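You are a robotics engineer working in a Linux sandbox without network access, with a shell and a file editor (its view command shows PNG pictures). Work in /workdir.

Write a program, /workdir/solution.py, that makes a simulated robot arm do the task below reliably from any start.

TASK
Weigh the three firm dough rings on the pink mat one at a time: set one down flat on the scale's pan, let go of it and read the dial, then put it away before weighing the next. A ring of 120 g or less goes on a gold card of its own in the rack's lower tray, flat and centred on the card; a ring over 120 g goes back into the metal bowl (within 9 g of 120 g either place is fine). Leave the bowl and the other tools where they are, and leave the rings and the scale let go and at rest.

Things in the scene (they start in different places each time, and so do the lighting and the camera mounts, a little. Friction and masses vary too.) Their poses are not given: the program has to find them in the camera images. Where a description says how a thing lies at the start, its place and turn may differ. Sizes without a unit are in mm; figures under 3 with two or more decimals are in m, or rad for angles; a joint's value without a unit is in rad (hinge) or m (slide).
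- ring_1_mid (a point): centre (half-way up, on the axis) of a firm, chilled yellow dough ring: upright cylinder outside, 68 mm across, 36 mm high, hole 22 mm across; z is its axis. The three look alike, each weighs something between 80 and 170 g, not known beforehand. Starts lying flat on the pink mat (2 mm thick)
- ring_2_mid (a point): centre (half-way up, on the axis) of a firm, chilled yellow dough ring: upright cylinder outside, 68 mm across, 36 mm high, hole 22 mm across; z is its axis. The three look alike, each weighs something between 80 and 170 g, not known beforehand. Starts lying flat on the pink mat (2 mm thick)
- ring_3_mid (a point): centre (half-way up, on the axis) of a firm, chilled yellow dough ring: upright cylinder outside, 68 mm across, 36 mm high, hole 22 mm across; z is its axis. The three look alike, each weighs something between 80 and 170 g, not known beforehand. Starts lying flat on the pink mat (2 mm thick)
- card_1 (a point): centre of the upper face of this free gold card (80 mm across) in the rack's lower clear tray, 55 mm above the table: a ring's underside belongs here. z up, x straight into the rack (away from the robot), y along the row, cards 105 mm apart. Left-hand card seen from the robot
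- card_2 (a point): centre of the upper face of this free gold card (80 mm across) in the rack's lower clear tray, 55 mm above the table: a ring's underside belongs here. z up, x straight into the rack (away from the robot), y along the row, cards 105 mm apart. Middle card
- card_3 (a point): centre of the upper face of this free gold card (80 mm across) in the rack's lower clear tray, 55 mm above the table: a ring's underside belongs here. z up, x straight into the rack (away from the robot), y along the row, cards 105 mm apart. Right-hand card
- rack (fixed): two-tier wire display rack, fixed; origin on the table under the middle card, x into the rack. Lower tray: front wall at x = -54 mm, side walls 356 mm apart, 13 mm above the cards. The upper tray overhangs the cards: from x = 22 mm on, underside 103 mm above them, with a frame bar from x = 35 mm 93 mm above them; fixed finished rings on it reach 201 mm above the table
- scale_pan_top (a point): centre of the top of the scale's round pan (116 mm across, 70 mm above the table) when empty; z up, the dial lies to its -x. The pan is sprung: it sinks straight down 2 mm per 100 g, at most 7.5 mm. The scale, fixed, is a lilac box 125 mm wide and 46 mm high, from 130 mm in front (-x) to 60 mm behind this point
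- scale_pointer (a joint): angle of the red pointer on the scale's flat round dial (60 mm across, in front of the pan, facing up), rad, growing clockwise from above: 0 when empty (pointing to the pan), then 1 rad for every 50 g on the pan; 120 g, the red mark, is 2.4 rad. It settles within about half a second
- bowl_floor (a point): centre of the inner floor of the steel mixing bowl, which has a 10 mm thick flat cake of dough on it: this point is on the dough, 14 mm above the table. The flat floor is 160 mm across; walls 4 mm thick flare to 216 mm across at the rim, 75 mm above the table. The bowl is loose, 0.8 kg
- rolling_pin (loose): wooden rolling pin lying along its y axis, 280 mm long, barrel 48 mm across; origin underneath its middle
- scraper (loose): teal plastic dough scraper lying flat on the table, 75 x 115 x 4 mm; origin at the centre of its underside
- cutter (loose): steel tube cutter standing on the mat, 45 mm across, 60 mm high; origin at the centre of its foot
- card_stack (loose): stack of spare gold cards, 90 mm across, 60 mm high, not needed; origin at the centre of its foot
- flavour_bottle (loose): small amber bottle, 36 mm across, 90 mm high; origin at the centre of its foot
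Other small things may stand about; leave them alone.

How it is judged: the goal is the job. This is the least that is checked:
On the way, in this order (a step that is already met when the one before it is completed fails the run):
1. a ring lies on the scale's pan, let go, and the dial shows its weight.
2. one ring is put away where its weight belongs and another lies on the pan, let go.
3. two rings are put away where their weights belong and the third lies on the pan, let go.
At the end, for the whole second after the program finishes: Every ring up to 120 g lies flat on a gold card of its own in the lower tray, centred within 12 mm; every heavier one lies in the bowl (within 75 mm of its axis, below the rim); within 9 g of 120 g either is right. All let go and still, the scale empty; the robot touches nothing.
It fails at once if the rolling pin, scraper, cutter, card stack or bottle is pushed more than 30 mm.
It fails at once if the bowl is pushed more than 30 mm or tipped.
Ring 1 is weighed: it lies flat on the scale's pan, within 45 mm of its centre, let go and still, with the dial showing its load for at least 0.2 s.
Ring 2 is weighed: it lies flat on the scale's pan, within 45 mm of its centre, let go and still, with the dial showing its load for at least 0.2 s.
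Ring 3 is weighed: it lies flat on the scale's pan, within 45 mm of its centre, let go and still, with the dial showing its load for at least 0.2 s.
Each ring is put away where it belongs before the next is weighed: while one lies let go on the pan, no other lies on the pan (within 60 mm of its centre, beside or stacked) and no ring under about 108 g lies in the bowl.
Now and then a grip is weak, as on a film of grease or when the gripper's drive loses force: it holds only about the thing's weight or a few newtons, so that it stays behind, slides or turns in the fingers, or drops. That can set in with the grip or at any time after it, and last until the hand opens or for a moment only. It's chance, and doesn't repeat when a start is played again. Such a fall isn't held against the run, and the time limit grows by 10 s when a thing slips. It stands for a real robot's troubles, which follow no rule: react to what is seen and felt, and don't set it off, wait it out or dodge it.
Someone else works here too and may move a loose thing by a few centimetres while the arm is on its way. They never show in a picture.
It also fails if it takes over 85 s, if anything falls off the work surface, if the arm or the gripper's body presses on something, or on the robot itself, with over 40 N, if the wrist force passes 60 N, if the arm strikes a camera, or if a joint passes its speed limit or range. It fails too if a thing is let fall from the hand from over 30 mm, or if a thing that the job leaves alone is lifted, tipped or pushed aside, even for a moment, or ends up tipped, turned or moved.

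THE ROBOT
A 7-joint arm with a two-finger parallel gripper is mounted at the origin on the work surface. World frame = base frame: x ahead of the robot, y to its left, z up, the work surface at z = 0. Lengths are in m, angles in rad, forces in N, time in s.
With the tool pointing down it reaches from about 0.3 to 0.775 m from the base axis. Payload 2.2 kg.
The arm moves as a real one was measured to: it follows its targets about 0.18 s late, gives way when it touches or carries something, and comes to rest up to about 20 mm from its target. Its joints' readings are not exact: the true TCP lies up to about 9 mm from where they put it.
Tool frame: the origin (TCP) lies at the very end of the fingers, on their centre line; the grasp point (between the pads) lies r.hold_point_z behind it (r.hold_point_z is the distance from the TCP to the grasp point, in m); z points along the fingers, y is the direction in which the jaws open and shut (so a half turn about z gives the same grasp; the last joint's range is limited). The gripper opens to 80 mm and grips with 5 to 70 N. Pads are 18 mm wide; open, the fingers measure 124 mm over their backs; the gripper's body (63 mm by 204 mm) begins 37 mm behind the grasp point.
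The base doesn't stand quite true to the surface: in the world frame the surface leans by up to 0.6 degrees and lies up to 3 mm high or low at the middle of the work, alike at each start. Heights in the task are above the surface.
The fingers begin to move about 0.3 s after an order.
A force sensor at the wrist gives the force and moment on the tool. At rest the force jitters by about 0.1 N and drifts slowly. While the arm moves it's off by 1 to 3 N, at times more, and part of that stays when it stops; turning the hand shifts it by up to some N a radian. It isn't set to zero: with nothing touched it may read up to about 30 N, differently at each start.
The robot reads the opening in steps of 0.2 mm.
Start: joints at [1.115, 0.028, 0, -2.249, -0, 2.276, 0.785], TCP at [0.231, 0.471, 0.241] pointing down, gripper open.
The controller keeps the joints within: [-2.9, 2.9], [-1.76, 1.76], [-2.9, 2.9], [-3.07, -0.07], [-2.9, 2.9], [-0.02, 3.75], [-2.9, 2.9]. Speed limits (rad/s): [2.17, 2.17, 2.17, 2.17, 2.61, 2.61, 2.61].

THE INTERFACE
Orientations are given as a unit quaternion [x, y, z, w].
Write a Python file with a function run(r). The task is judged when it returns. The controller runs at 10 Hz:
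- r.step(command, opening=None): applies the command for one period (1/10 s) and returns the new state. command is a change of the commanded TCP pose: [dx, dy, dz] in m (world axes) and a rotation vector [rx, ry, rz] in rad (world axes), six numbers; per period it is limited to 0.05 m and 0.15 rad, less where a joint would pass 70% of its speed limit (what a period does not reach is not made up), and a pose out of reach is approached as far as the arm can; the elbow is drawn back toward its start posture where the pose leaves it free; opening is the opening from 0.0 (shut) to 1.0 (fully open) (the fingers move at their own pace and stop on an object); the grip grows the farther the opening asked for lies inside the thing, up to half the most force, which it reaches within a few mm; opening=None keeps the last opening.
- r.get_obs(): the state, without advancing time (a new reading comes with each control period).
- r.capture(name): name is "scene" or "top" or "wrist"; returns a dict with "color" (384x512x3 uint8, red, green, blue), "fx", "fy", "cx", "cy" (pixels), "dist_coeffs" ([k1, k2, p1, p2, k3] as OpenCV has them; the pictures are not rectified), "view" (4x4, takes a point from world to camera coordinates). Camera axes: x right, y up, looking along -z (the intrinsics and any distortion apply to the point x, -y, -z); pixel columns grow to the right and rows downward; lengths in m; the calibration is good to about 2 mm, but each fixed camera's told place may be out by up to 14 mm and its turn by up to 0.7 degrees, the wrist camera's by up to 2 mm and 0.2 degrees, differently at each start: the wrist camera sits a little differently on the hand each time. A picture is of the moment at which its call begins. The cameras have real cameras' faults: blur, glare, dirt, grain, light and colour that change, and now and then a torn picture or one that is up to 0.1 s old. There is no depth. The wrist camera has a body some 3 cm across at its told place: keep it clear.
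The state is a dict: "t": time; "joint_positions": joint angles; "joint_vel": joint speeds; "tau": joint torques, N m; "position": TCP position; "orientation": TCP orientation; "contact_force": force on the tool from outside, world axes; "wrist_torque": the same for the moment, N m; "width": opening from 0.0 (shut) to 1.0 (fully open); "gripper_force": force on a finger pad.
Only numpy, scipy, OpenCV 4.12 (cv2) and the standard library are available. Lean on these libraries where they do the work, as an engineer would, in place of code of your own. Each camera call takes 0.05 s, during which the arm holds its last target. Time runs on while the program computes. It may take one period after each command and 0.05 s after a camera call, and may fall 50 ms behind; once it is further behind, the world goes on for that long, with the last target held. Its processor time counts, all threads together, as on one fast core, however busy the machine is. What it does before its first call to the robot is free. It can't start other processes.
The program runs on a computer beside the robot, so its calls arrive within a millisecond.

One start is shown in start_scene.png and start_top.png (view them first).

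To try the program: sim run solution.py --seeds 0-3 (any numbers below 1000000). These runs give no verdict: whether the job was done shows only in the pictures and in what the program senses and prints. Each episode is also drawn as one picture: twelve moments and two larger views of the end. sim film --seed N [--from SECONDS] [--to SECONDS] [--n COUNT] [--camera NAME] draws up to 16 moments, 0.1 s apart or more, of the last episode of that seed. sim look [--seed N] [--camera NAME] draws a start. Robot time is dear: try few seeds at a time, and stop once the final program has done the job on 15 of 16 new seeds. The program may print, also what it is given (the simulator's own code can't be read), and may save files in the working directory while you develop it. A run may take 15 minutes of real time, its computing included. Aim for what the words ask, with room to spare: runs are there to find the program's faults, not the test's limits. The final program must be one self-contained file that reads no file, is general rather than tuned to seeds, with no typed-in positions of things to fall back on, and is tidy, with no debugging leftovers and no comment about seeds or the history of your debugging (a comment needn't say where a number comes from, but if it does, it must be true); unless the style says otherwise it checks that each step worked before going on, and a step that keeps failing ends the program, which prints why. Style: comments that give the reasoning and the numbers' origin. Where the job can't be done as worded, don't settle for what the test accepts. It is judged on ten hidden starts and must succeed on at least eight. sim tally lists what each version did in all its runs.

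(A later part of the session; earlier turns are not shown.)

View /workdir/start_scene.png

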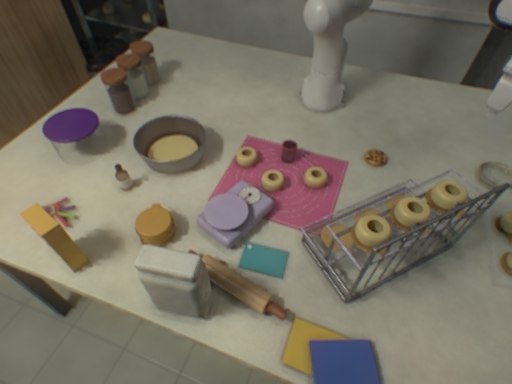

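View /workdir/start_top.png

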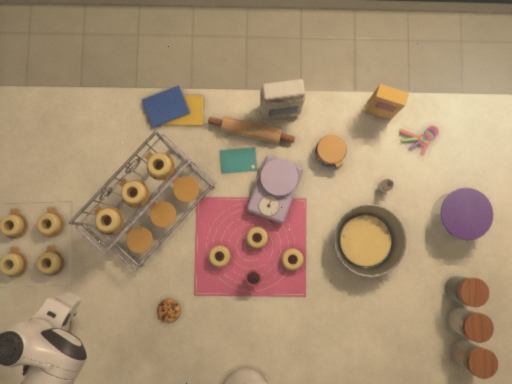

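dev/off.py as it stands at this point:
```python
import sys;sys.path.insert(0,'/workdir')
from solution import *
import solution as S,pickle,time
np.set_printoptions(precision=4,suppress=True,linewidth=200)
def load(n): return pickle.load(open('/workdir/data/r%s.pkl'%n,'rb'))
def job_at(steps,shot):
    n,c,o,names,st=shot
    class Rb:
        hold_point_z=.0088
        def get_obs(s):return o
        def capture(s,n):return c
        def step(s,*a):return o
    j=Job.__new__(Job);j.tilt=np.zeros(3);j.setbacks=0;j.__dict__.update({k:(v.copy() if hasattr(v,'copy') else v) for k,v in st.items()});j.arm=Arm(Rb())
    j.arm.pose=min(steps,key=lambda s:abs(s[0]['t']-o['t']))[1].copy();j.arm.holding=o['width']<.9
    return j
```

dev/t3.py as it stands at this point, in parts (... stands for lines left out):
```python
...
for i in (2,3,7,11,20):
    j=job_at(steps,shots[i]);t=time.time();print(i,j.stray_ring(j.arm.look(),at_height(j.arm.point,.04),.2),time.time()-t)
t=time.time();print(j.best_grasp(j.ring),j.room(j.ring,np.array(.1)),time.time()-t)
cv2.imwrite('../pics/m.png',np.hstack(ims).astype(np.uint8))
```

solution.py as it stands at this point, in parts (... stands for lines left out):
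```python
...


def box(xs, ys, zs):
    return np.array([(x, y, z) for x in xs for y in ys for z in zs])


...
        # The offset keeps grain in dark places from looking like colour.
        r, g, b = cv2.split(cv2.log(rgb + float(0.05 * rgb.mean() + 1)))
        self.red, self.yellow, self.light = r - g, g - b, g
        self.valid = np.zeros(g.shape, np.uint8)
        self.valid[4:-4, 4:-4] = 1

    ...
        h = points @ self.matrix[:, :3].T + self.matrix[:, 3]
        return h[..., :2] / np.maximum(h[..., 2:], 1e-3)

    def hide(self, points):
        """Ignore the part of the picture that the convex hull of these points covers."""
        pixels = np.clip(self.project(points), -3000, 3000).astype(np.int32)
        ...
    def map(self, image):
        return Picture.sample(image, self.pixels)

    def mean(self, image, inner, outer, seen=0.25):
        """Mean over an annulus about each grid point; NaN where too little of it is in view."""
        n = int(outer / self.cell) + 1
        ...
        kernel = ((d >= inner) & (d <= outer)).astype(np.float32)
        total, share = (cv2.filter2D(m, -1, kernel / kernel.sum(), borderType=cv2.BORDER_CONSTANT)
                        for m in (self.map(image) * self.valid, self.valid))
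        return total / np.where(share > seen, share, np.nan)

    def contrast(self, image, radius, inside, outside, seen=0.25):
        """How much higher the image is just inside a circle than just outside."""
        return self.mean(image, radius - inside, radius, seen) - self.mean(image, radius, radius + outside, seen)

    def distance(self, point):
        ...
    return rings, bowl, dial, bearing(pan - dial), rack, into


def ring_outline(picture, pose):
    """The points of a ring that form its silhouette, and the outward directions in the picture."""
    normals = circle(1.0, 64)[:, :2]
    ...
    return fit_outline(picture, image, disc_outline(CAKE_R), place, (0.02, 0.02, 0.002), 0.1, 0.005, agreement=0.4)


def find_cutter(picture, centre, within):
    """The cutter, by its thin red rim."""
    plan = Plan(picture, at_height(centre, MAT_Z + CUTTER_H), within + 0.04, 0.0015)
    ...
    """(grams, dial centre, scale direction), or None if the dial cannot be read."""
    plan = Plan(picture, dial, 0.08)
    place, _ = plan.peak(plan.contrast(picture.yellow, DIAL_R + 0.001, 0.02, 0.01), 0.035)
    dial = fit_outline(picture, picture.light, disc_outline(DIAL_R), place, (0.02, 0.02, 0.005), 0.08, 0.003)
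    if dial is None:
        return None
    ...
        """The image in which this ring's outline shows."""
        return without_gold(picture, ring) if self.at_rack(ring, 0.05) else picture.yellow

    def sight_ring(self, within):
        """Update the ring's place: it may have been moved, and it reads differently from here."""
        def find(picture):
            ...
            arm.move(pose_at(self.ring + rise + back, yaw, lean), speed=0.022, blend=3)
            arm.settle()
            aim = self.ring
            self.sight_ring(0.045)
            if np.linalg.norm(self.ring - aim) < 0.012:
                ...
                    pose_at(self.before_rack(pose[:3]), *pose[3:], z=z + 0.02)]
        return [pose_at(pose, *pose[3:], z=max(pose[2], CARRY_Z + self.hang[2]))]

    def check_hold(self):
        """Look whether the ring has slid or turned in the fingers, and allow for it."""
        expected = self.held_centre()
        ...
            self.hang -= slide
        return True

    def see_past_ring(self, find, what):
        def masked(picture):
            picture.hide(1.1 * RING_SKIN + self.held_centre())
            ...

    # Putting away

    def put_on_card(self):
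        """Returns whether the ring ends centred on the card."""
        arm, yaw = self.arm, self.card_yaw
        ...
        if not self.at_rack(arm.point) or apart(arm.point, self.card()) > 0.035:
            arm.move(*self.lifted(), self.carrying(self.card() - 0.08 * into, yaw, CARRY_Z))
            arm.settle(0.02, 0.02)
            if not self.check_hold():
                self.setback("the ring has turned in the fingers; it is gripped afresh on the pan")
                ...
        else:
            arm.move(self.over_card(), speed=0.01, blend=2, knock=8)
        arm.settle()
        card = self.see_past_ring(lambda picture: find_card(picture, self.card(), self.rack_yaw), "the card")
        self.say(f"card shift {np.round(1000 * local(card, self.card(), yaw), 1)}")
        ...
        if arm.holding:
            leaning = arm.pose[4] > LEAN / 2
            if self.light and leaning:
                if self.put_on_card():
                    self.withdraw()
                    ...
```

```bash
cd /workdir; python3 - <<'E'
s=open('solution.py').read()
def rep(a,b):
    global s
    assert s.count(a)==1,(s.count(a),a);s=s.replace(a,b)
rep("""        self.valid = np.zeros(g.shape""","""        self.channels = cv2.merge([self.yellow, self.red, self.light])
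        self.valid = np.zeros(g.shape""")
rep("""    def hide(self, points):""","""    def scale(self, point):
        \"\"\"Pixels per metre at this place.\"\"\"
        return self.focal / np.linalg.norm(point[:3] - self.eye)

    def hide(self, points):""")
a=s.index("def ring_outline(");b=s.index("def find_cutter(")
s=s[:a]+'''class Discs:
    """Outline of level discs in which a weighted sum of (yellow, red, light) is higher than round them."""

    def __init__(self, radius, weights, centres=((0, 0, 0),)):
        rim = circle(radius, 64)
        self.points = np.vstack([rim + centre for centre in centres])
        self.tangents = np.tile(np.cross(UP, rim), (len(centres), 1))
        self.weights = np.array(weights, np.float32)

    def outline(self, picture, pose):
        """Points in the thing's own frame, and the outward directions in the picture."""
        along = (picture.project(placed(self.points + 0.01 * self.tangents, pose))
                 - picture.project(placed(self.points, pose)))
        along /= np.linalg.norm(along, axis=1, keepdims=True) + 1e-9
        return self.points, np.c_[-along[:, 1], along[:, 0]]

    def edge(self, fall):
        """Edge strength from the channels' fall across the outline; one row for each point."""
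        return fall @ self.weights


class Ring:
    """Outline of a ring: its silhouette, then the mouth of its hole in the face toward the camera."""
    RIM = 64
    MOUTHS = [Discs(HOLE_R, (0, 0, 0), [side * UP * RING_H / 2]) for side in (1, -1)]

    def outline(self, picture, pose):
        normals = circle(1.0, self.RIM)[:, :2]
        rim = RING_SKIN[(picture.project(placed(RING_SKIN, pose)) @ normals.T).argmax(axis=0)]
        facing = self.facing(picture, pose)
        if abs(facing) < 0.25:
            return rim, normals
        mouth, outward = self.MOUTHS[int(facing < 0)].outline(picture, pose)
        return np.vstack([rim, mouth[::2]]), np.vstack([normals, np.sign(facing) * outward[::2]])

    @staticmethod
    def facing(picture, pose):
        """Cosine of the angle between the ring's axis and the line to the camera."""
        sight = picture.eye - pose[:3]
        return (placed(UP, pose) - pose[:3]) @ sight / np.linalg.norm(sight)

    def edge(self, fall):
        # Dough is yellower than mat, pan and table; against wood and gold any change has to do.
        # The hole is darker than the face and, being lit by dough, yellower.
        yellow, red, light = np.moveaxis(fall, -1, 0)
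        strength = np.maximum(yellow, -0.6 * yellow) + 0.5 * np.abs(red) + 0.25 * np.abs(light)
        strength[self.RIM:] = 0.5 * (yellow - light)[self.RIM:]
        return strength


RING = Ring()
CARD = Discs(CARD_R, (1, 0, 0))
CARD_ROW = Discs(CARD_R, (1, 0, 0), [(0, k * CARD_PITCH, 0) for k in (-1, 0, 1)])
DIAL = Discs(DIAL_R, (0, 0, 0.8))
CAKE = Discs(CAKE_R, (0.6, 0, 0.6))
WEAKEST_EDGE = 0.06     # grain gives about a third of this


def edge_strength(picture, shape, pixels, step):
    """The shape's edge strength between pixels - step and pixels + step; NaN where hidden."""
    inside, outside = pixels - step, pixels + step
    strength = shape.edge(picture.sample(picture.channels, inside) - picture.sample(picture.channels, outside))
    return np.where(picture.sample(picture.valid, inside) & picture.sample(picture.valid, outside), strength, np.nan)


def scan(picture, shape, centre, within):
    """The place within this distance, at the same height, where most of the outline lies on edges."""
    ticks = np.arange(-within, within + 1e-6, 0.0015)
    shifts = box(ticks, ticks, (0,))
    shifts = shifts[np.linalg.norm(shifts, axis=1) <= within]
    points, normals = shape.outline(picture, centre)
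    pixels = picture.project(placed(points, centre)[:, None] + shifts)
    strength = edge_strength(picture, shape, pixels, 0.0015 * picture.scale(centre) * normals[:, None])
    # Capping the strength keeps a few strong edges from outvoting a whole faint outline.
    return centre + shifts[np.nansum(np.clip(strength, -0.05, 0.25), axis=0).argmax()]


def match(picture, shape, start, slack, reach):
    """Lay a shape's outline on the edges within `reach` of it.

    The thing's known size gives its distance.  `slack` is, for each number of the pose, the
    departure from `start` that costs as much as one pixel; 0 holds it fixed.  Returns the pose and
    the share of the outline in view that lies on an edge.
    """
    start, slack = np.asarray(start, float), np.asarray(slack, float)
    free = np.diag(slack)[slack > 0]
    x = np.zeros(len(free))
    scale = picture.scale(start)
    for span in np.maximum(scale * np.array([reach, 0.6 * reach, 0.002]), 3):
        pose = start + x @ free
        points, normals = shape.outline(picture, pose)
        steps = np.arange(-span, span + 0.1, 0.5)
        lines = picture.project(placed(points, pose))[:, None] + steps[:, None] * normals[:, None]
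        strength = edge_strength(picture, shape, lines, 2 * normals[:, None])
        seen = np.isfinite(strength[:, len(steps) // 2])
        strength = np.nan_to_num(strength)
        good = seen & (strength.max(axis=1) > WEAKEST_EDGE)
        if good.sum() < 12:
            return start, 0.0
        edges = lines[np.arange(len(lines)), strength.argmax(axis=1)][good]

        def misses(x):
            return ((picture.project(placed(points[good], start + x @ free)) - edges) * normals[good]).sum(axis=1)

        x = least_squares(lambda x: np.r_[misses(x), x], x, loss="cauchy",
                          f_scale=max(1.0, 0.25 * span), max_nfev=8).x
    hits = (np.abs(misses(x)) < max(1.5, 0.001 * scale)).sum()
    return start + x @ free, hits / max(seen.sum(), 0.25 * len(seen))


def fit(*arguments, agreement=0.55):
    """The matched pose, or None if too little of the outline is found."""
    pose, share = match(*arguments)
    return pose if share >= agreement else None


def track_ring(picture, centre, within):
    """Centre of a flat ring that is known to be near, whatever it is seen against."""
    return fit(picture, RING, scan(picture, RING, centre, within), (0.02, 0.02, 0.005), 0.003)


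def find_rings(picture, centre, within, count=1):
    """Centres of up to `count` flat rings on mat or table within this distance, nearest first."""
    plan = Plan(picture, centre, within + 0.05)
    score = plan.contrast(picture.yellow, RING_R + 0.002, 0.018, 0.010)
    rings = (fit(picture, RING, place, (0.02, 0.02, 0.005), 0.007)
             for place in plan.peaks(score, count, 0.05, 0.1, within))
    return sorted((ring for ring in rings if ring is not None), key=lambda ring: apart(ring, centre))


def ring_colours(picture, pose):
    """(yellow, red, light) of a ring's brighter half, and how much darker its hole is than its face."""
    def sample(points):
        return picture.sample(picture.channels, picture.project(placed(points, pose))[None])[0]

    face = np.sign(RING.facing(picture, pose)) * UP * RING_H / 2
    body = sample(np.vstack([circle(HOLE_R + 0.006) + face, circle(HOLE_R + 0.009)]))
    hole, lip = (np.median(sample(circle(HOLE_R + d) + face)[:, 2]) for d in (-0.004, 0.004))
    return np.median(body[body[:, 2] >= np.median(body[:, 2])], axis=0), lip - hole


def fit_fallen(picture, place, colour):
    """(centre, tilt as a rotation vector) of a ring that may lie any way up, or None.

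    Gold cards and wood are about the right shape and size, so the colour has to be that of the
    dough, and where a face is in view it has to show a hole.
    """
    def merit(pose, share):
        own, hole = ring_colours(picture, pose)
        return share * ((np.abs(own - colour)[:2] < (0.13, 0.08)).all()
                        and (hole > 0.1 or abs(RING.facing(picture, pose)) < 0.4))

    flat = max((match(picture, RING, at_height(place, 0) + (picture.eye - at_height(place, 0)) * 0
                      + place[2] * UP + (picture.eye - place) * (z - place[2]) / (picture.eye - place)[2],
                      (0.03, 0.03, 0.02), 0.010) for z in (0.02, 0.07)), key=lambda found: merit(*found))
    if merit(*flat) > 0.85:
        return flat[0], np.zeros(3)
    starts = [np.r_[place, tilt * heading(axis)] for tilt, turn in ((0.7, 2), (1.57, 1))
              for axis in np.arange(0, turn * np.pi - 0.01, np.pi / 3)]
    tilted = max((match(picture, RING, start, (0.03, 0.03, 0.02, 0.5, 0.5, 0), 0.012) for start in starts),
                 key=lambda found: merit(*found))
    # A tilted ring has more freedom to fit, so it has to fit clearly better.
    if merit(*tilted) > max(merit(*flat) + 0.12, 0.72):
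        return tilted[0][:3], tilted[0][3:]
    return (flat[0], np.zeros(3)) if merit(*flat) > 0.65 else None


def find_card(picture, card, rack_yaw):
    """A card from its near edge alone; its height is known, so it may only move sideways."""
    place = scan(picture, CARD, card, 0.022)
    wall_top = box((TRAY_FRONT - 0.005, TRAY_FRONT + 0.002), (-0.06, 0.06), (0.011, 0.016))
    picture.hide(placed(wall_top, np.r_[place, 0, 0, rack_yaw]))
    return fit(picture, CARD, place, (0.02, 0.02, 0), 0.004)


def find_bowl(picture, bowl):
    """The dough on the bowl's floor, which is lighter and yellower than the steel round it."""
    plan = Plan(picture, bowl, 0.17)
    place, _ = plan.peak(plan.contrast(picture.light + picture.yellow, CAKE_R, 0.012, 0.006), 0.07)
    return fit(picture, CAKE, place, (0.02, 0.02, 0.002), 0.005, agreement=0.4)


'''+s[b:]
rep('''at_height(place, 0) + (picture.eye - at_height(place, 0)) * 0
                      + place[2] * UP + (picture.eye - place) * (z - place[2]) / (picture.eye - place)[2],
                      (0.03, 0.03, 0.02), 0.010) for z in (0.02, 0.07)), key=lambda found: merit(*found))''','''place + sight * (z - place[2]) / sight[2], (0.03, 0.03, 0.02), 0.010)
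                for z in (0.02, 0.07)), key=lambda found: merit(*found))''')
rep("    flat = max((match(picture, RING, place","    # On the table, or on the scale or in the tray.\n    sight = picture.eye - place\n    flat = max((match(picture, RING, place")
rep("fit_outline(picture, picture.light, disc_outline(DIAL_R), place, (0.02, 0.02, 0.005), 0.08, 0.003)","fit(picture, DIAL, place, (0.02, 0.02, 0.005), 0.003)")
rep("""    return np.array([(x, y, z) for x in xs for y in ys for z in zs])""","""    return np.stack(np.meshgrid(xs, ys, zs), axis=-1).reshape(-1, 3).astype(float)""")
rep("def mean(self, image, inner, outer, seen=0.25):","def mean(self, image, inner, outer):")
rep("share > seen, share","share > 0.25, share")
rep("inside, outside, seen=0.25):","inside, outside):")
rep("radius, seen) - self.mean(image, radius, radius + outside, seen)","radius) - self.mean(image, radius, radius + outside)")
open('solution.py','w').write(s)
E
cd dev; cat > t4.py <<'E'
from off import *
import glob
ims=[]
def draw(c,p,pose,txt,shape=RING):
    K=np.array([[c['fx'],0,c['cx']],[0,c['fy'],c['cy']],[0,0,1]]);im=cv2.undistort(c['color'],K,c['dist_coeffs'])[...,::-1].copy()
    for u in p.project(placed(shape.outline(p,pose)[0],pose)):cv2.circle(im,tuple(u.round().astype(int)),1,(255,0,0),-1)
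    cv2.putText(im,txt,(60,120),0,.6,(0,0,255),2);return im[100:,50:400]
if __name__=='__main__':
  for f in sorted(glob.glob('../data/r*.pkl')):
    n=f[9:-4];steps,shots=load(n);last=None
    for i,sh in enumerate(shots):
        nm=sh[3];key='/'.join(nm[2:4])
        if key==last and sh[2]['t']-shots[i-1][2]['t']<.3:continue
        last=key
        if not(nm[2]=='sight_ring' or nm[2] in('check_hold','see_past_ring','put_on_card')):continue
        j=job_at(steps,sh);p=j.arm.look();c=j.held_centre() if j.arm.holding else j.ring
        if nm[2]=='put_on_card' and not j.arm.holding: pass
        t=time.time();s=scan(p,RING,c,.018 if j.arm.holding else .04);pose,share=match(p,RING,s,(.02,.02,.005),.003);t=time.time()-t
        hs=[match(p,Discs(r,(.5,0,-.5),[UP*.018]),pose,(.02,.02,.02),.003) for r in (.015,.017)]
        print(n,i,key[:26].ljust(26),'lean%.1f'%j.arm.pose[4],(1e3*local(pose,c,j.arm.pose[3])).round(1),'z%.1f share %.2f t%.3f'%(pose[2]*1e3,share,t),ring_colours(p,pose)[0].round(2),round(ring_colours(p,pose)[1],2),[round((h[0][2]-pose[2])*1e3) for h in hs])
        if share<.8 or j.arm.pose[4]>.3:ims.append(draw(sh[1],p,pose,'%s %d %.2f'%(n[-3:],i,share)))
  ims=ims[:42];ims+=[ims[0]*0]*(-len(ims)%6);cv2.imwrite('../pics/m.png',np.vstack([np.hstack(ims[i:i+6]) for i in range(0,len(ims),6)]))
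E
python3 t4.py
```

View /workdir/pics/m.png

```text
229772 3 sight_ring/pick_upright    lean0.0 [-1.4  4.6 -4.6] z20.7 share 0.92 t0.042 [0.38 0.09 5.47] 0.88 [8, -13]
229772 4 sight_ring/grasp           lean0.0 [-0.5  1.6 -0.5] z21.0 share 0.83 t0.034 [0.37 0.08 5.48] 0.69 [5, -9]
229772 7 sight_ring/weigh           lean0.0 [-1.4 -2.2 -2.4] z85.6 share 0.92 t0.030 [0.39 0.16 5.26] 0.56 [8, -7]
229772 8 sight_ring/grasp           lean0.0 [-0.7  0.5  0.4] z86.2 share 0.82 t0.031 [0.4  0.14 5.34] 0.74 [6, -8]
229772 11 sight_ring/pick_upright    lean0.0 [2.4 0.9 0.3] z20.6 share 0.96 t0.031 [0.37 0.08 5.47] 0.92 [9, -13]
229772 12 sight_ring/grasp           lean0.0 [-0.9  2.1  0.1] z21.4 share 0.94 t0.029 [0.37 0.08 5.47] 0.9 [5, -8]
229772 15 sight_ring/weigh           lean0.0 [ 1.5 -2.1 -3.5] z86.3 share 0.91 t0.031 [0.39 0.16 5.24] 0.55 [9, -7]
229772 16 sight_ring/grasp           lean0.5 [-0.7  5.6  1.6] z88.5 share 0.86 t0.028 [0.39 0.16 5.13] 0.72 [3, -4]
229772 17 sight_ring/grasp           lean0.5 [-0.2 -0.1 -0.3] z88.5 share 0.89 t0.033 [0.39 0.16 5.1 ] 0.7 [2, -4]
229772 18 put_on_card/handle         lean0.5 [-0.3  0.1 -2.4] z101.3 share 0.65 t0.015 [0.36 0.23 4.98] -0.11 [-3, 0]
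229772 20 sight_ring/pick_upright    lean0.0 [-1.2  0.5  0.1] z19.9 share 0.93 t0.027 [0.36 0.08 5.48] 0.86 [8, -14]
229772 21 sight_ring/grasp           lean0.0 [-0.7  1.7 -0.3] z20.9 share 0.85 t0.035 [0.32 0.07 5.49] 0.52 [5, -9]
229772 24 sight_ring/weigh           lean0.0 [-0.5 -2.5 -3.5] z86.4 share 0.90 t0.029 [0.39 0.16 5.25] 0.52 [8, -8]
229772 25 sight_ring/grasp           lean0.5 [-0.3  5.7  1.2] z88.4 share 0.88 t0.027 [0.38 0.16 5.12] 0.67 [2, -4]
229772 26 sight_ring/grasp           lean0.5 [-1.5 -0.1 -0.2] z88.6 share 0.89 t0.027 [0.38 0.16 5.1 ] 0.63 [2, -4]
229772 27 put_on_card/handle         lean0.5 [-0.5 -0.2 -2. ] z101.2 share 0.63 t0.013 [0.39 0.18 5.03] -0.1 [0, 0]
233168 3 sight_ring/pick_upright    lean0.0 [-0.4  4.8 -2.4] z21.1 share 0.89 t0.027 [0.36 0.14 4.91] 1.19 [8, -13]
233168 5 sight_ring/grasp           lean0.0 [-0.2  1.8 -0.2] z21.7 share 0.84 t0.030 [0.35 0.14 5.05] 1.05 [5, -8]
233168 8 sight_ring/weigh           lean0.0 [ 1.4 -2.  -1.4] z86.6 share 0.83 t0.032 [0.39 0.14 4.76] 1.06 [6, -10]
233168 9 sight_ring/grasp           lean0.0 [ 0.9  0.4 -4.2] z86.6 share 0.74 t0.029 [0.38 0.14 4.66] 0.73 [5, -9]
233168 10 see_past_ring/put_in_bowl  lean0.0 [ 0.5 -0.9  1.4] z121.0 share 0.69 t0.014 [0.42 0.16 4.13] 0.02 [2, -9]
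233168 11 sight_ring/pick_upright    lean0.0 [-0.7 -0.1 -0.1] z20.1 share 0.85 t0.031 [0.37 0.14 4.85] 1.12 [8, -15]
233168 13 sight_ring/grasp           lean0.0 [-0.3  2.3 -0.4] z21.0 share 0.88 t0.034 [0.37 0.14 4.96] 0.96 [4, -10]
233168 16 sight_ring/weigh           lean0.0 [ 1.6 -2.  -2.5] z87.0 share 0.85 t0.030 [0.4  0.15 4.72] 0.99 [6, -10]
233168 17 sight_ring/grasp           lean0.0 [ 0.6  0.4 -3.9] z87.0 share 0.76 t0.028 [0.39 0.15 4.64] 0.67 [5, -9]
233168 18 see_past_ring/put_in_bowl  lean0.0 [-0.2 -0.7  0.7] z120.7 share 0.67 t0.012 [0.37 0.14 4.86] 0.19 [5, -5]
233168 19 sight_ring/pick_upright    lean0.0 [ 2.6 -0.4  0.3] z21.2 share 0.90 t0.024 [0.35 0.14 4.79] 1.19 [10, -12]
233168 21 sight_ring/grasp           lean0.0 [-0.4  2.2 -0.5] z21.8 share 0.86 t0.023 [0.33 0.13 5.01] 1.03 [7, -7]
233168 24 sight_ring/weigh           lean0.0 [ 1.8 -1.9 -1.9] z87.6 share 0.84 t0.024 [0.39 0.14 4.75] 1.02 [6, -10]
233168 25 sight_ring/grasp           lean0.0 [-1.3  0.3  0.9] z86.8 share 0.73 t0.031 [0.38 0.15 4.46] 0.34 [5, -8]
233168 26 see_past_ring/put_in_bowl  lean0.0 [ 0.3 -1.4  1. ] z122.4 share 0.81 t0.012 [0.38 0.14 4.89] 0.6 [5, -5]
233367 3 sight_ring/pick_upright    lean0.0 [ 0.1  5.4 -1.7] z21.0 share 0.97 t0.026 [0.41 0.12 4.71] 1.0 [8, -13]
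233367 5 sight_ring/grasp           lean0.0 [-0.3  1.8 -0.6] z21.7 share 0.88 t0.032 [0.42 0.13 4.71] 0.74 [5, -8]
233367 8 sight_ring/weigh           lean0.0 [ 3.3 -3.8 -3.7] z84.3 share 0.80 t0.028 [0.44 0.08 4.44] 0.41 [8, -8]
233367 9 sight_ring/grasp           lean0.0 [-1.5  0.5  1.1] z85.5 share 0.90 t0.032 [0.42 0.07 4.46] 0.42 [6, -7]
233367 10 see_past_ring/put_in_bowl  lean0.0 [ 0.3 -2.1  0.8] z120.5 share 0.75 t0.014 [0.41 0.06 4.52] 0.2 [5, -5]
233367 11 sight_ring/pick_upright    lean0.0 [-4.4 -2.9  1.7] z19.2 share 0.95 t0.027 [0.41 0.11 4.69] 0.76 [10, -12]
233367 13 sight_ring/grasp           lean0.0 [-1.   2.  -1.1] z20.2 share 0.83 t0.031 [0.42 0.12 4.72] 0.41 [6, -8]
233367 16 sight_ring/weigh           lean0.0 [ 2.7 -3.9 -4.5] z84.8 share 0.81 t0.030 [0.44 0.09 4.44] 0.37 [8, -7]
233367 17 sight_ring/grasp           lean0.5 [-2.7  5.5  3.9] z88.0 share 0.76 t0.031 [0.43 0.06 4.3 ] 0.91 [3, -5]
233367 19 check_hold/put_on_card     lean0.5 [ 2.  -2.6 -1.9] z131.3 share 0.67 t0.014 [0.44 0.19 3.75] 0.0 [0, 0]
233367 20 see_past_ring/put_on_card  lean0.5 [ 7.1 -3.1 -6.6] z94.7 share 0.91 t0.013 [0.37 0.17 4.2 ] 0.0 [4, 1]
233367 21 sight_ring/centred_on_card lean0.5 [ 3.4 -3.4  0.1] z76.5 share 0.70 t0.030 [0.39 0.08 4.61] 0.53 [3, -5]
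233367 22 put_on_card/next_step      lean0.5 [-5.8  0.7  0.5] z76.5 share 0.70 t0.030 [0.39 0.08 4.62] 0.53 [3, -5]
233367 23 sight_ring/grasp           lean0.5 [-5.3  0.5  0.2] z76.2 share 0.70 t0.027 [0.42 0.09 4.65] 0.69 [3, -5]
233367 24 see_past_ring/put_on_card  lean0.5 [-3.8 -2.2 -0.1] z99.9 share 0.78 t0.014 [0.38 0.17 4.15] 0.0 [-11, -12]
233367 25 sight_ring/centred_on_card lean0.5 [-2.6 -3.8 -0.2] z76.2 share 0.71 t0.029 [0.42 0.09 4.69] 0.69 [2, -6]
233367 26 put_on_card/next_step      lean0.5 [-2.7  0.3  0.2] z76.3 share 0.71 t0.029 [0.42 0.09 4.69] 0.72 [3, -6]
233367 27 sight_ring/pick_upright    lean0.0 [ 1.1  1.9 -1.4] z19.2 share 0.96 t0.026 [0.41 0.12 4.77] 0.88 [9, -13]
233367 29 sight_ring/grasp           lean0.0 [-0.2  2.  -0.8] z19.8 share 0.86 t0.031 [0.41 0.12 4.75] 0.52 [6, -8]
233367 32 sight_ring/weigh           lean0.0 [ 1.8 -3.8 -5. ] z84.0 share 0.80 t0.029 [0.44 0.09 4.44] 0.38 [8, -8]
233367 33 sight_ring/grasp           lean0.0 [-1.8  0.9  1.6] z84.5 share 0.84 t0.034 [0.43 0.08 4.45] 0.34 [6, -7]
233367 34 see_past_ring/put_in_bowl  lean0.0 [-0.5 -2.9  1.5] z121.8 share 0.68 t0.014 [0.41 0.06 4.51] 0.23 [4, -5]
233474 3 sight_ring/pick_upright    lean0.0 [15.5 -6.3 -2. ] z20.6 share 1.00 t0.026 [0.4  0.12 5.09] 0.71 [10, -11]
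233474 5 sight_ring/grasp           lean0.0 [-0.3  0.7 -0.8] z20.0 share 0.90 t0.027 [0.42 0.12 4.7 ] 0.4 [7, -6]
233474 7 sight_ring/pick_upright    lean0.0 [-1.7  2.4  1.6] z19.5 share 0.97 t0.027 [0.34 0.11 5.1 ] 0.58 [11, -10]
233474 9 sight_ring/grasp           lean0.0 [-0.6  1.4  0.8] z20.4 share 0.94 t0.027 [0.3  0.1  4.79] 0.15 [7, -6]
233474 12 sight_ring/weigh           lean0.0 [ 2.2 -2.6 -3.9] z84.1 share 0.77 t0.029 [0.45 0.13 4.93] 0.82 [9, -10]
233474 13 sight_ring/grasp           lean0.0 [-0.7  1.4 -0.4] z85.2 share 0.91 t0.026 [0.45 0.13 5.  ] 0.78 [7, -6]
233474 14 see_past_ring/put_in_bowl  lean0.0 [-0.7 -0.7  1. ] z136.5 share 0.80 t0.012 [0.44 0.13 5.01] 0.28 [7, -3]
233474 15 sight_ring/pick_upright    lean0.0 [ 3.3  4.6 -7.5] z20.0 share 0.94 t0.026 [0.42 0.13 5.04] 0.96 [10, -12]
233474 17 sight_ring/grasp           lean0.0 [-0.4  2.  -0.2] z21.0 share 0.95 t0.026 [0.43 0.13 5.16] 0.78 [6, -7]
233474 19 sight_ring/pick_upright    lean0.0 [-0.9  2.9 -0.6] z20.9 share 0.93 t0.026 [0.44 0.13 5.06] 0.92 [9, -12]
233474 21 sight_ring/grasp           lean0.0 [-0.4  1.4 -0.4] z21.0 share 0.92 t0.027 [0.43 0.13 5.14] 0.66 [6, -7]
233474 24 sight_ring/weigh           lean0.0 [ 1.4 -2.5 -3.1] z84.0 share 0.81 t0.026 [0.45 0.13 4.91] 0.79 [10, -9]
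233474 25 sight_ring/grasp           lean0.5 [-1.9  6.6  1.9] z87.4 share 0.67 t0.027 [0.42 0.13 5.02] 0.64 [3, -5]
233474 29 check_hold/put_on_card     lean0.5 [-1.  -0.9  0.5] z130.1 share 0.73 t0.014 [0.34 0.17 4.53] 0.0 [0, 0]
233474 30 see_past_ring/put_on_card  lean0.5 [ 0.5 -1.6 -0.7] z100.3 share 0.88 t0.012 [0.36 0.16 4.56] 0.0 [0, 0]
233474 31 sight_ring/centred_on_card lean0.5 [-2.  -1.8 -0.1] z77.1 share 0.73 t0.026 [0.34 0.11 4.99] 0.64 [3, -4]
233474 36 sight_ring/grasp           lean0.5 [-36.8  -3.6   0.9] z76.3 share 0.33 t0.026 [0.11 0.06 4.83] 0.25 [22, 17]
233527 3 sight_ring/pick_upright    lean0.0 [-1.4  4.2 -2.8] z18.5 share 0.99 t0.024 [0.41 0.06 5.24] 0.73 [9, -11]
233527 5 sight_ring/grasp           lean0.0 [-0.6  1.6  0.6] z20.2 share 0.88 t0.027 [0.42 0.07 5.25] 0.35 [5, -8]
233527 8 sight_ring/weigh           lean0.0 [ 2.9 -2.1 -4.5] z83.5 share 0.85 t0.026 [0.44 0.07 4.96] 0.43 [8, -8]
233527 9 sight_ring/grasp           lean0.0 [ 1.4 -1.2 -3.5] z83.9 share 0.94 t0.028 [0.43 0.07 4.96] 0.49 [7, -7]
233527 10 see_past_ring/put_in_bowl  lean0.0 [-0.7 -1.2  0.2] z119.8 share 0.75 t0.013 [0.43 0.07 5.2 ] 0.27 [5, -4]
233527 11 sight_ring/pick_upright    lean0.0 [ 3.1 -0.6  0.6] z19.1 share 0.96 t0.024 [0.42 0.07 5.04] 0.66 [10, -12]
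233527 13 sight_ring/grasp           lean0.0 [ 0.1  2.2 -0.2] z19.8 share 0.91 t0.027 [0.41 0.07 5.03] 0.6 [6, -7]
233527 16 sight_ring/weigh           lean0.0 [ 3.  -2.3 -3.7] z83.5 share 0.83 t0.026 [0.44 0.07 4.96] 0.4 [9, -7]
233527 17 sight_ring/grasp           lean0.5 [-2.3  5.9  2.5] z86.0 share 0.80 t0.026 [0.43 0.07 4.95] 0.85 [3, -5]
233527 21 check_hold/put_on_card     lean0.5 [ 0.9 -0.9 -0.4] z126.8 share 0.89 t0.013 [0.38 0.12 4.53] 0.0 [0, -2]
233527 22 see_past_ring/put_on_card  lean0.5 [ 1.6 -0.8 -1.4] z97.8 share 0.70 t0.014 [0.41 0.16 4.54] 0.23 [2, 1]
233527 23 sight_ring/centred_on_card lean0.5 [ 3.4 -2.1  0.4] z74.6 share 0.74 t0.026 [0.45 0.07 4.62] 0.56 [3, -6]
233527 24 put_on_card/next_step      lean0.5 [-4.4  0.3  0.7] z74.5 share 0.77 t0.026 [0.45 0.07 4.62] 0.53 [3, -6]
233527 25 sight_ring/pick_upright    lean0.0 [-3.   2.1 -5.1] z17.0 share 0.99 t0.021 [0.41 0.07 5.12] 0.77 [9, -13]
233527 27 sight_ring/grasp           lean0.0 [-0.6  1.6 -0.5] z18.2 share 0.90 t0.025 [0.43 0.07 5.11] 0.42 [5, -9]
233527 30 sight_ring/weigh           lean0.0 [ 3.4 -2.1 -3.9] z83.3 share 0.82 t0.023 [0.44 0.07 4.96] 0.39 [8, -7]
233527 31 sight_ring/grasp           lean0.5 [-2.2  5.7  1.2] z85.9 share 0.88 t0.022 [0.44 0.07 4.94] 0.8 [3, -5]
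233527 36 sight_ring/grasp           lean0.5 [-3.9  7.6  3.3] z85.8 share 0.80 t0.022 [0.43 0.07 4.91] 0.84 [3, -4]
233527 41 sight_ring/pick_upright    lean0.0 [-34.1 -15.2  20.9] z56.4 share 0.17 t0.024 [0.64 0.21 4.81] -0.0 [0, 0]
233527 42 sight_ring/grasp           lean0.0 [-3.3 -3.7  6.1] z85.8 share 0.34 t0.024 [0.65 0.21 4.82] -0.0 [0, 0]
233527 43 sight_ring/grasp           lean0.0 [-2.1  0.8  4.6] z95.8 share 0.50 t0.027 [0.65 0.21 4.82] -0.0 [0, 0]
233527 45 sight_ring/pick_upright    lean0.0 [ 7.4 -1.7  9.1] z81.7 share 0.80 t0.029 [0.42 0.07 4.9 ] 0.57 [12, -3]
233527 46 sight_ring/grasp           lean0.0 [-2.5  0.7  1.3] z83.9 share 0.84 t0.029 [0.43 0.07 4.86] 0.59 [10, -5]
233527 47 sight_ring/pick_upright    lean0.0 [-1.  -3.7 -1.6] z17.2 share 0.95 t0.026 [0.41 0.07 5.16] 1.04 [10, -13]
233527 49 sight_ring/grasp           lean0.0 [-0.8  2.3 -0.2] z18.1 share 0.79 t0.030 [0.43 0.07 5.1 ] 0.44 [5, -8]
233527 50 sight_ring/grasp           lean0.5 [ 0.7  3.5 -1.6] z85.4 share 0.80 t0.024 [0.43 0.07 5.  ] 0.83 [3, -5]
```

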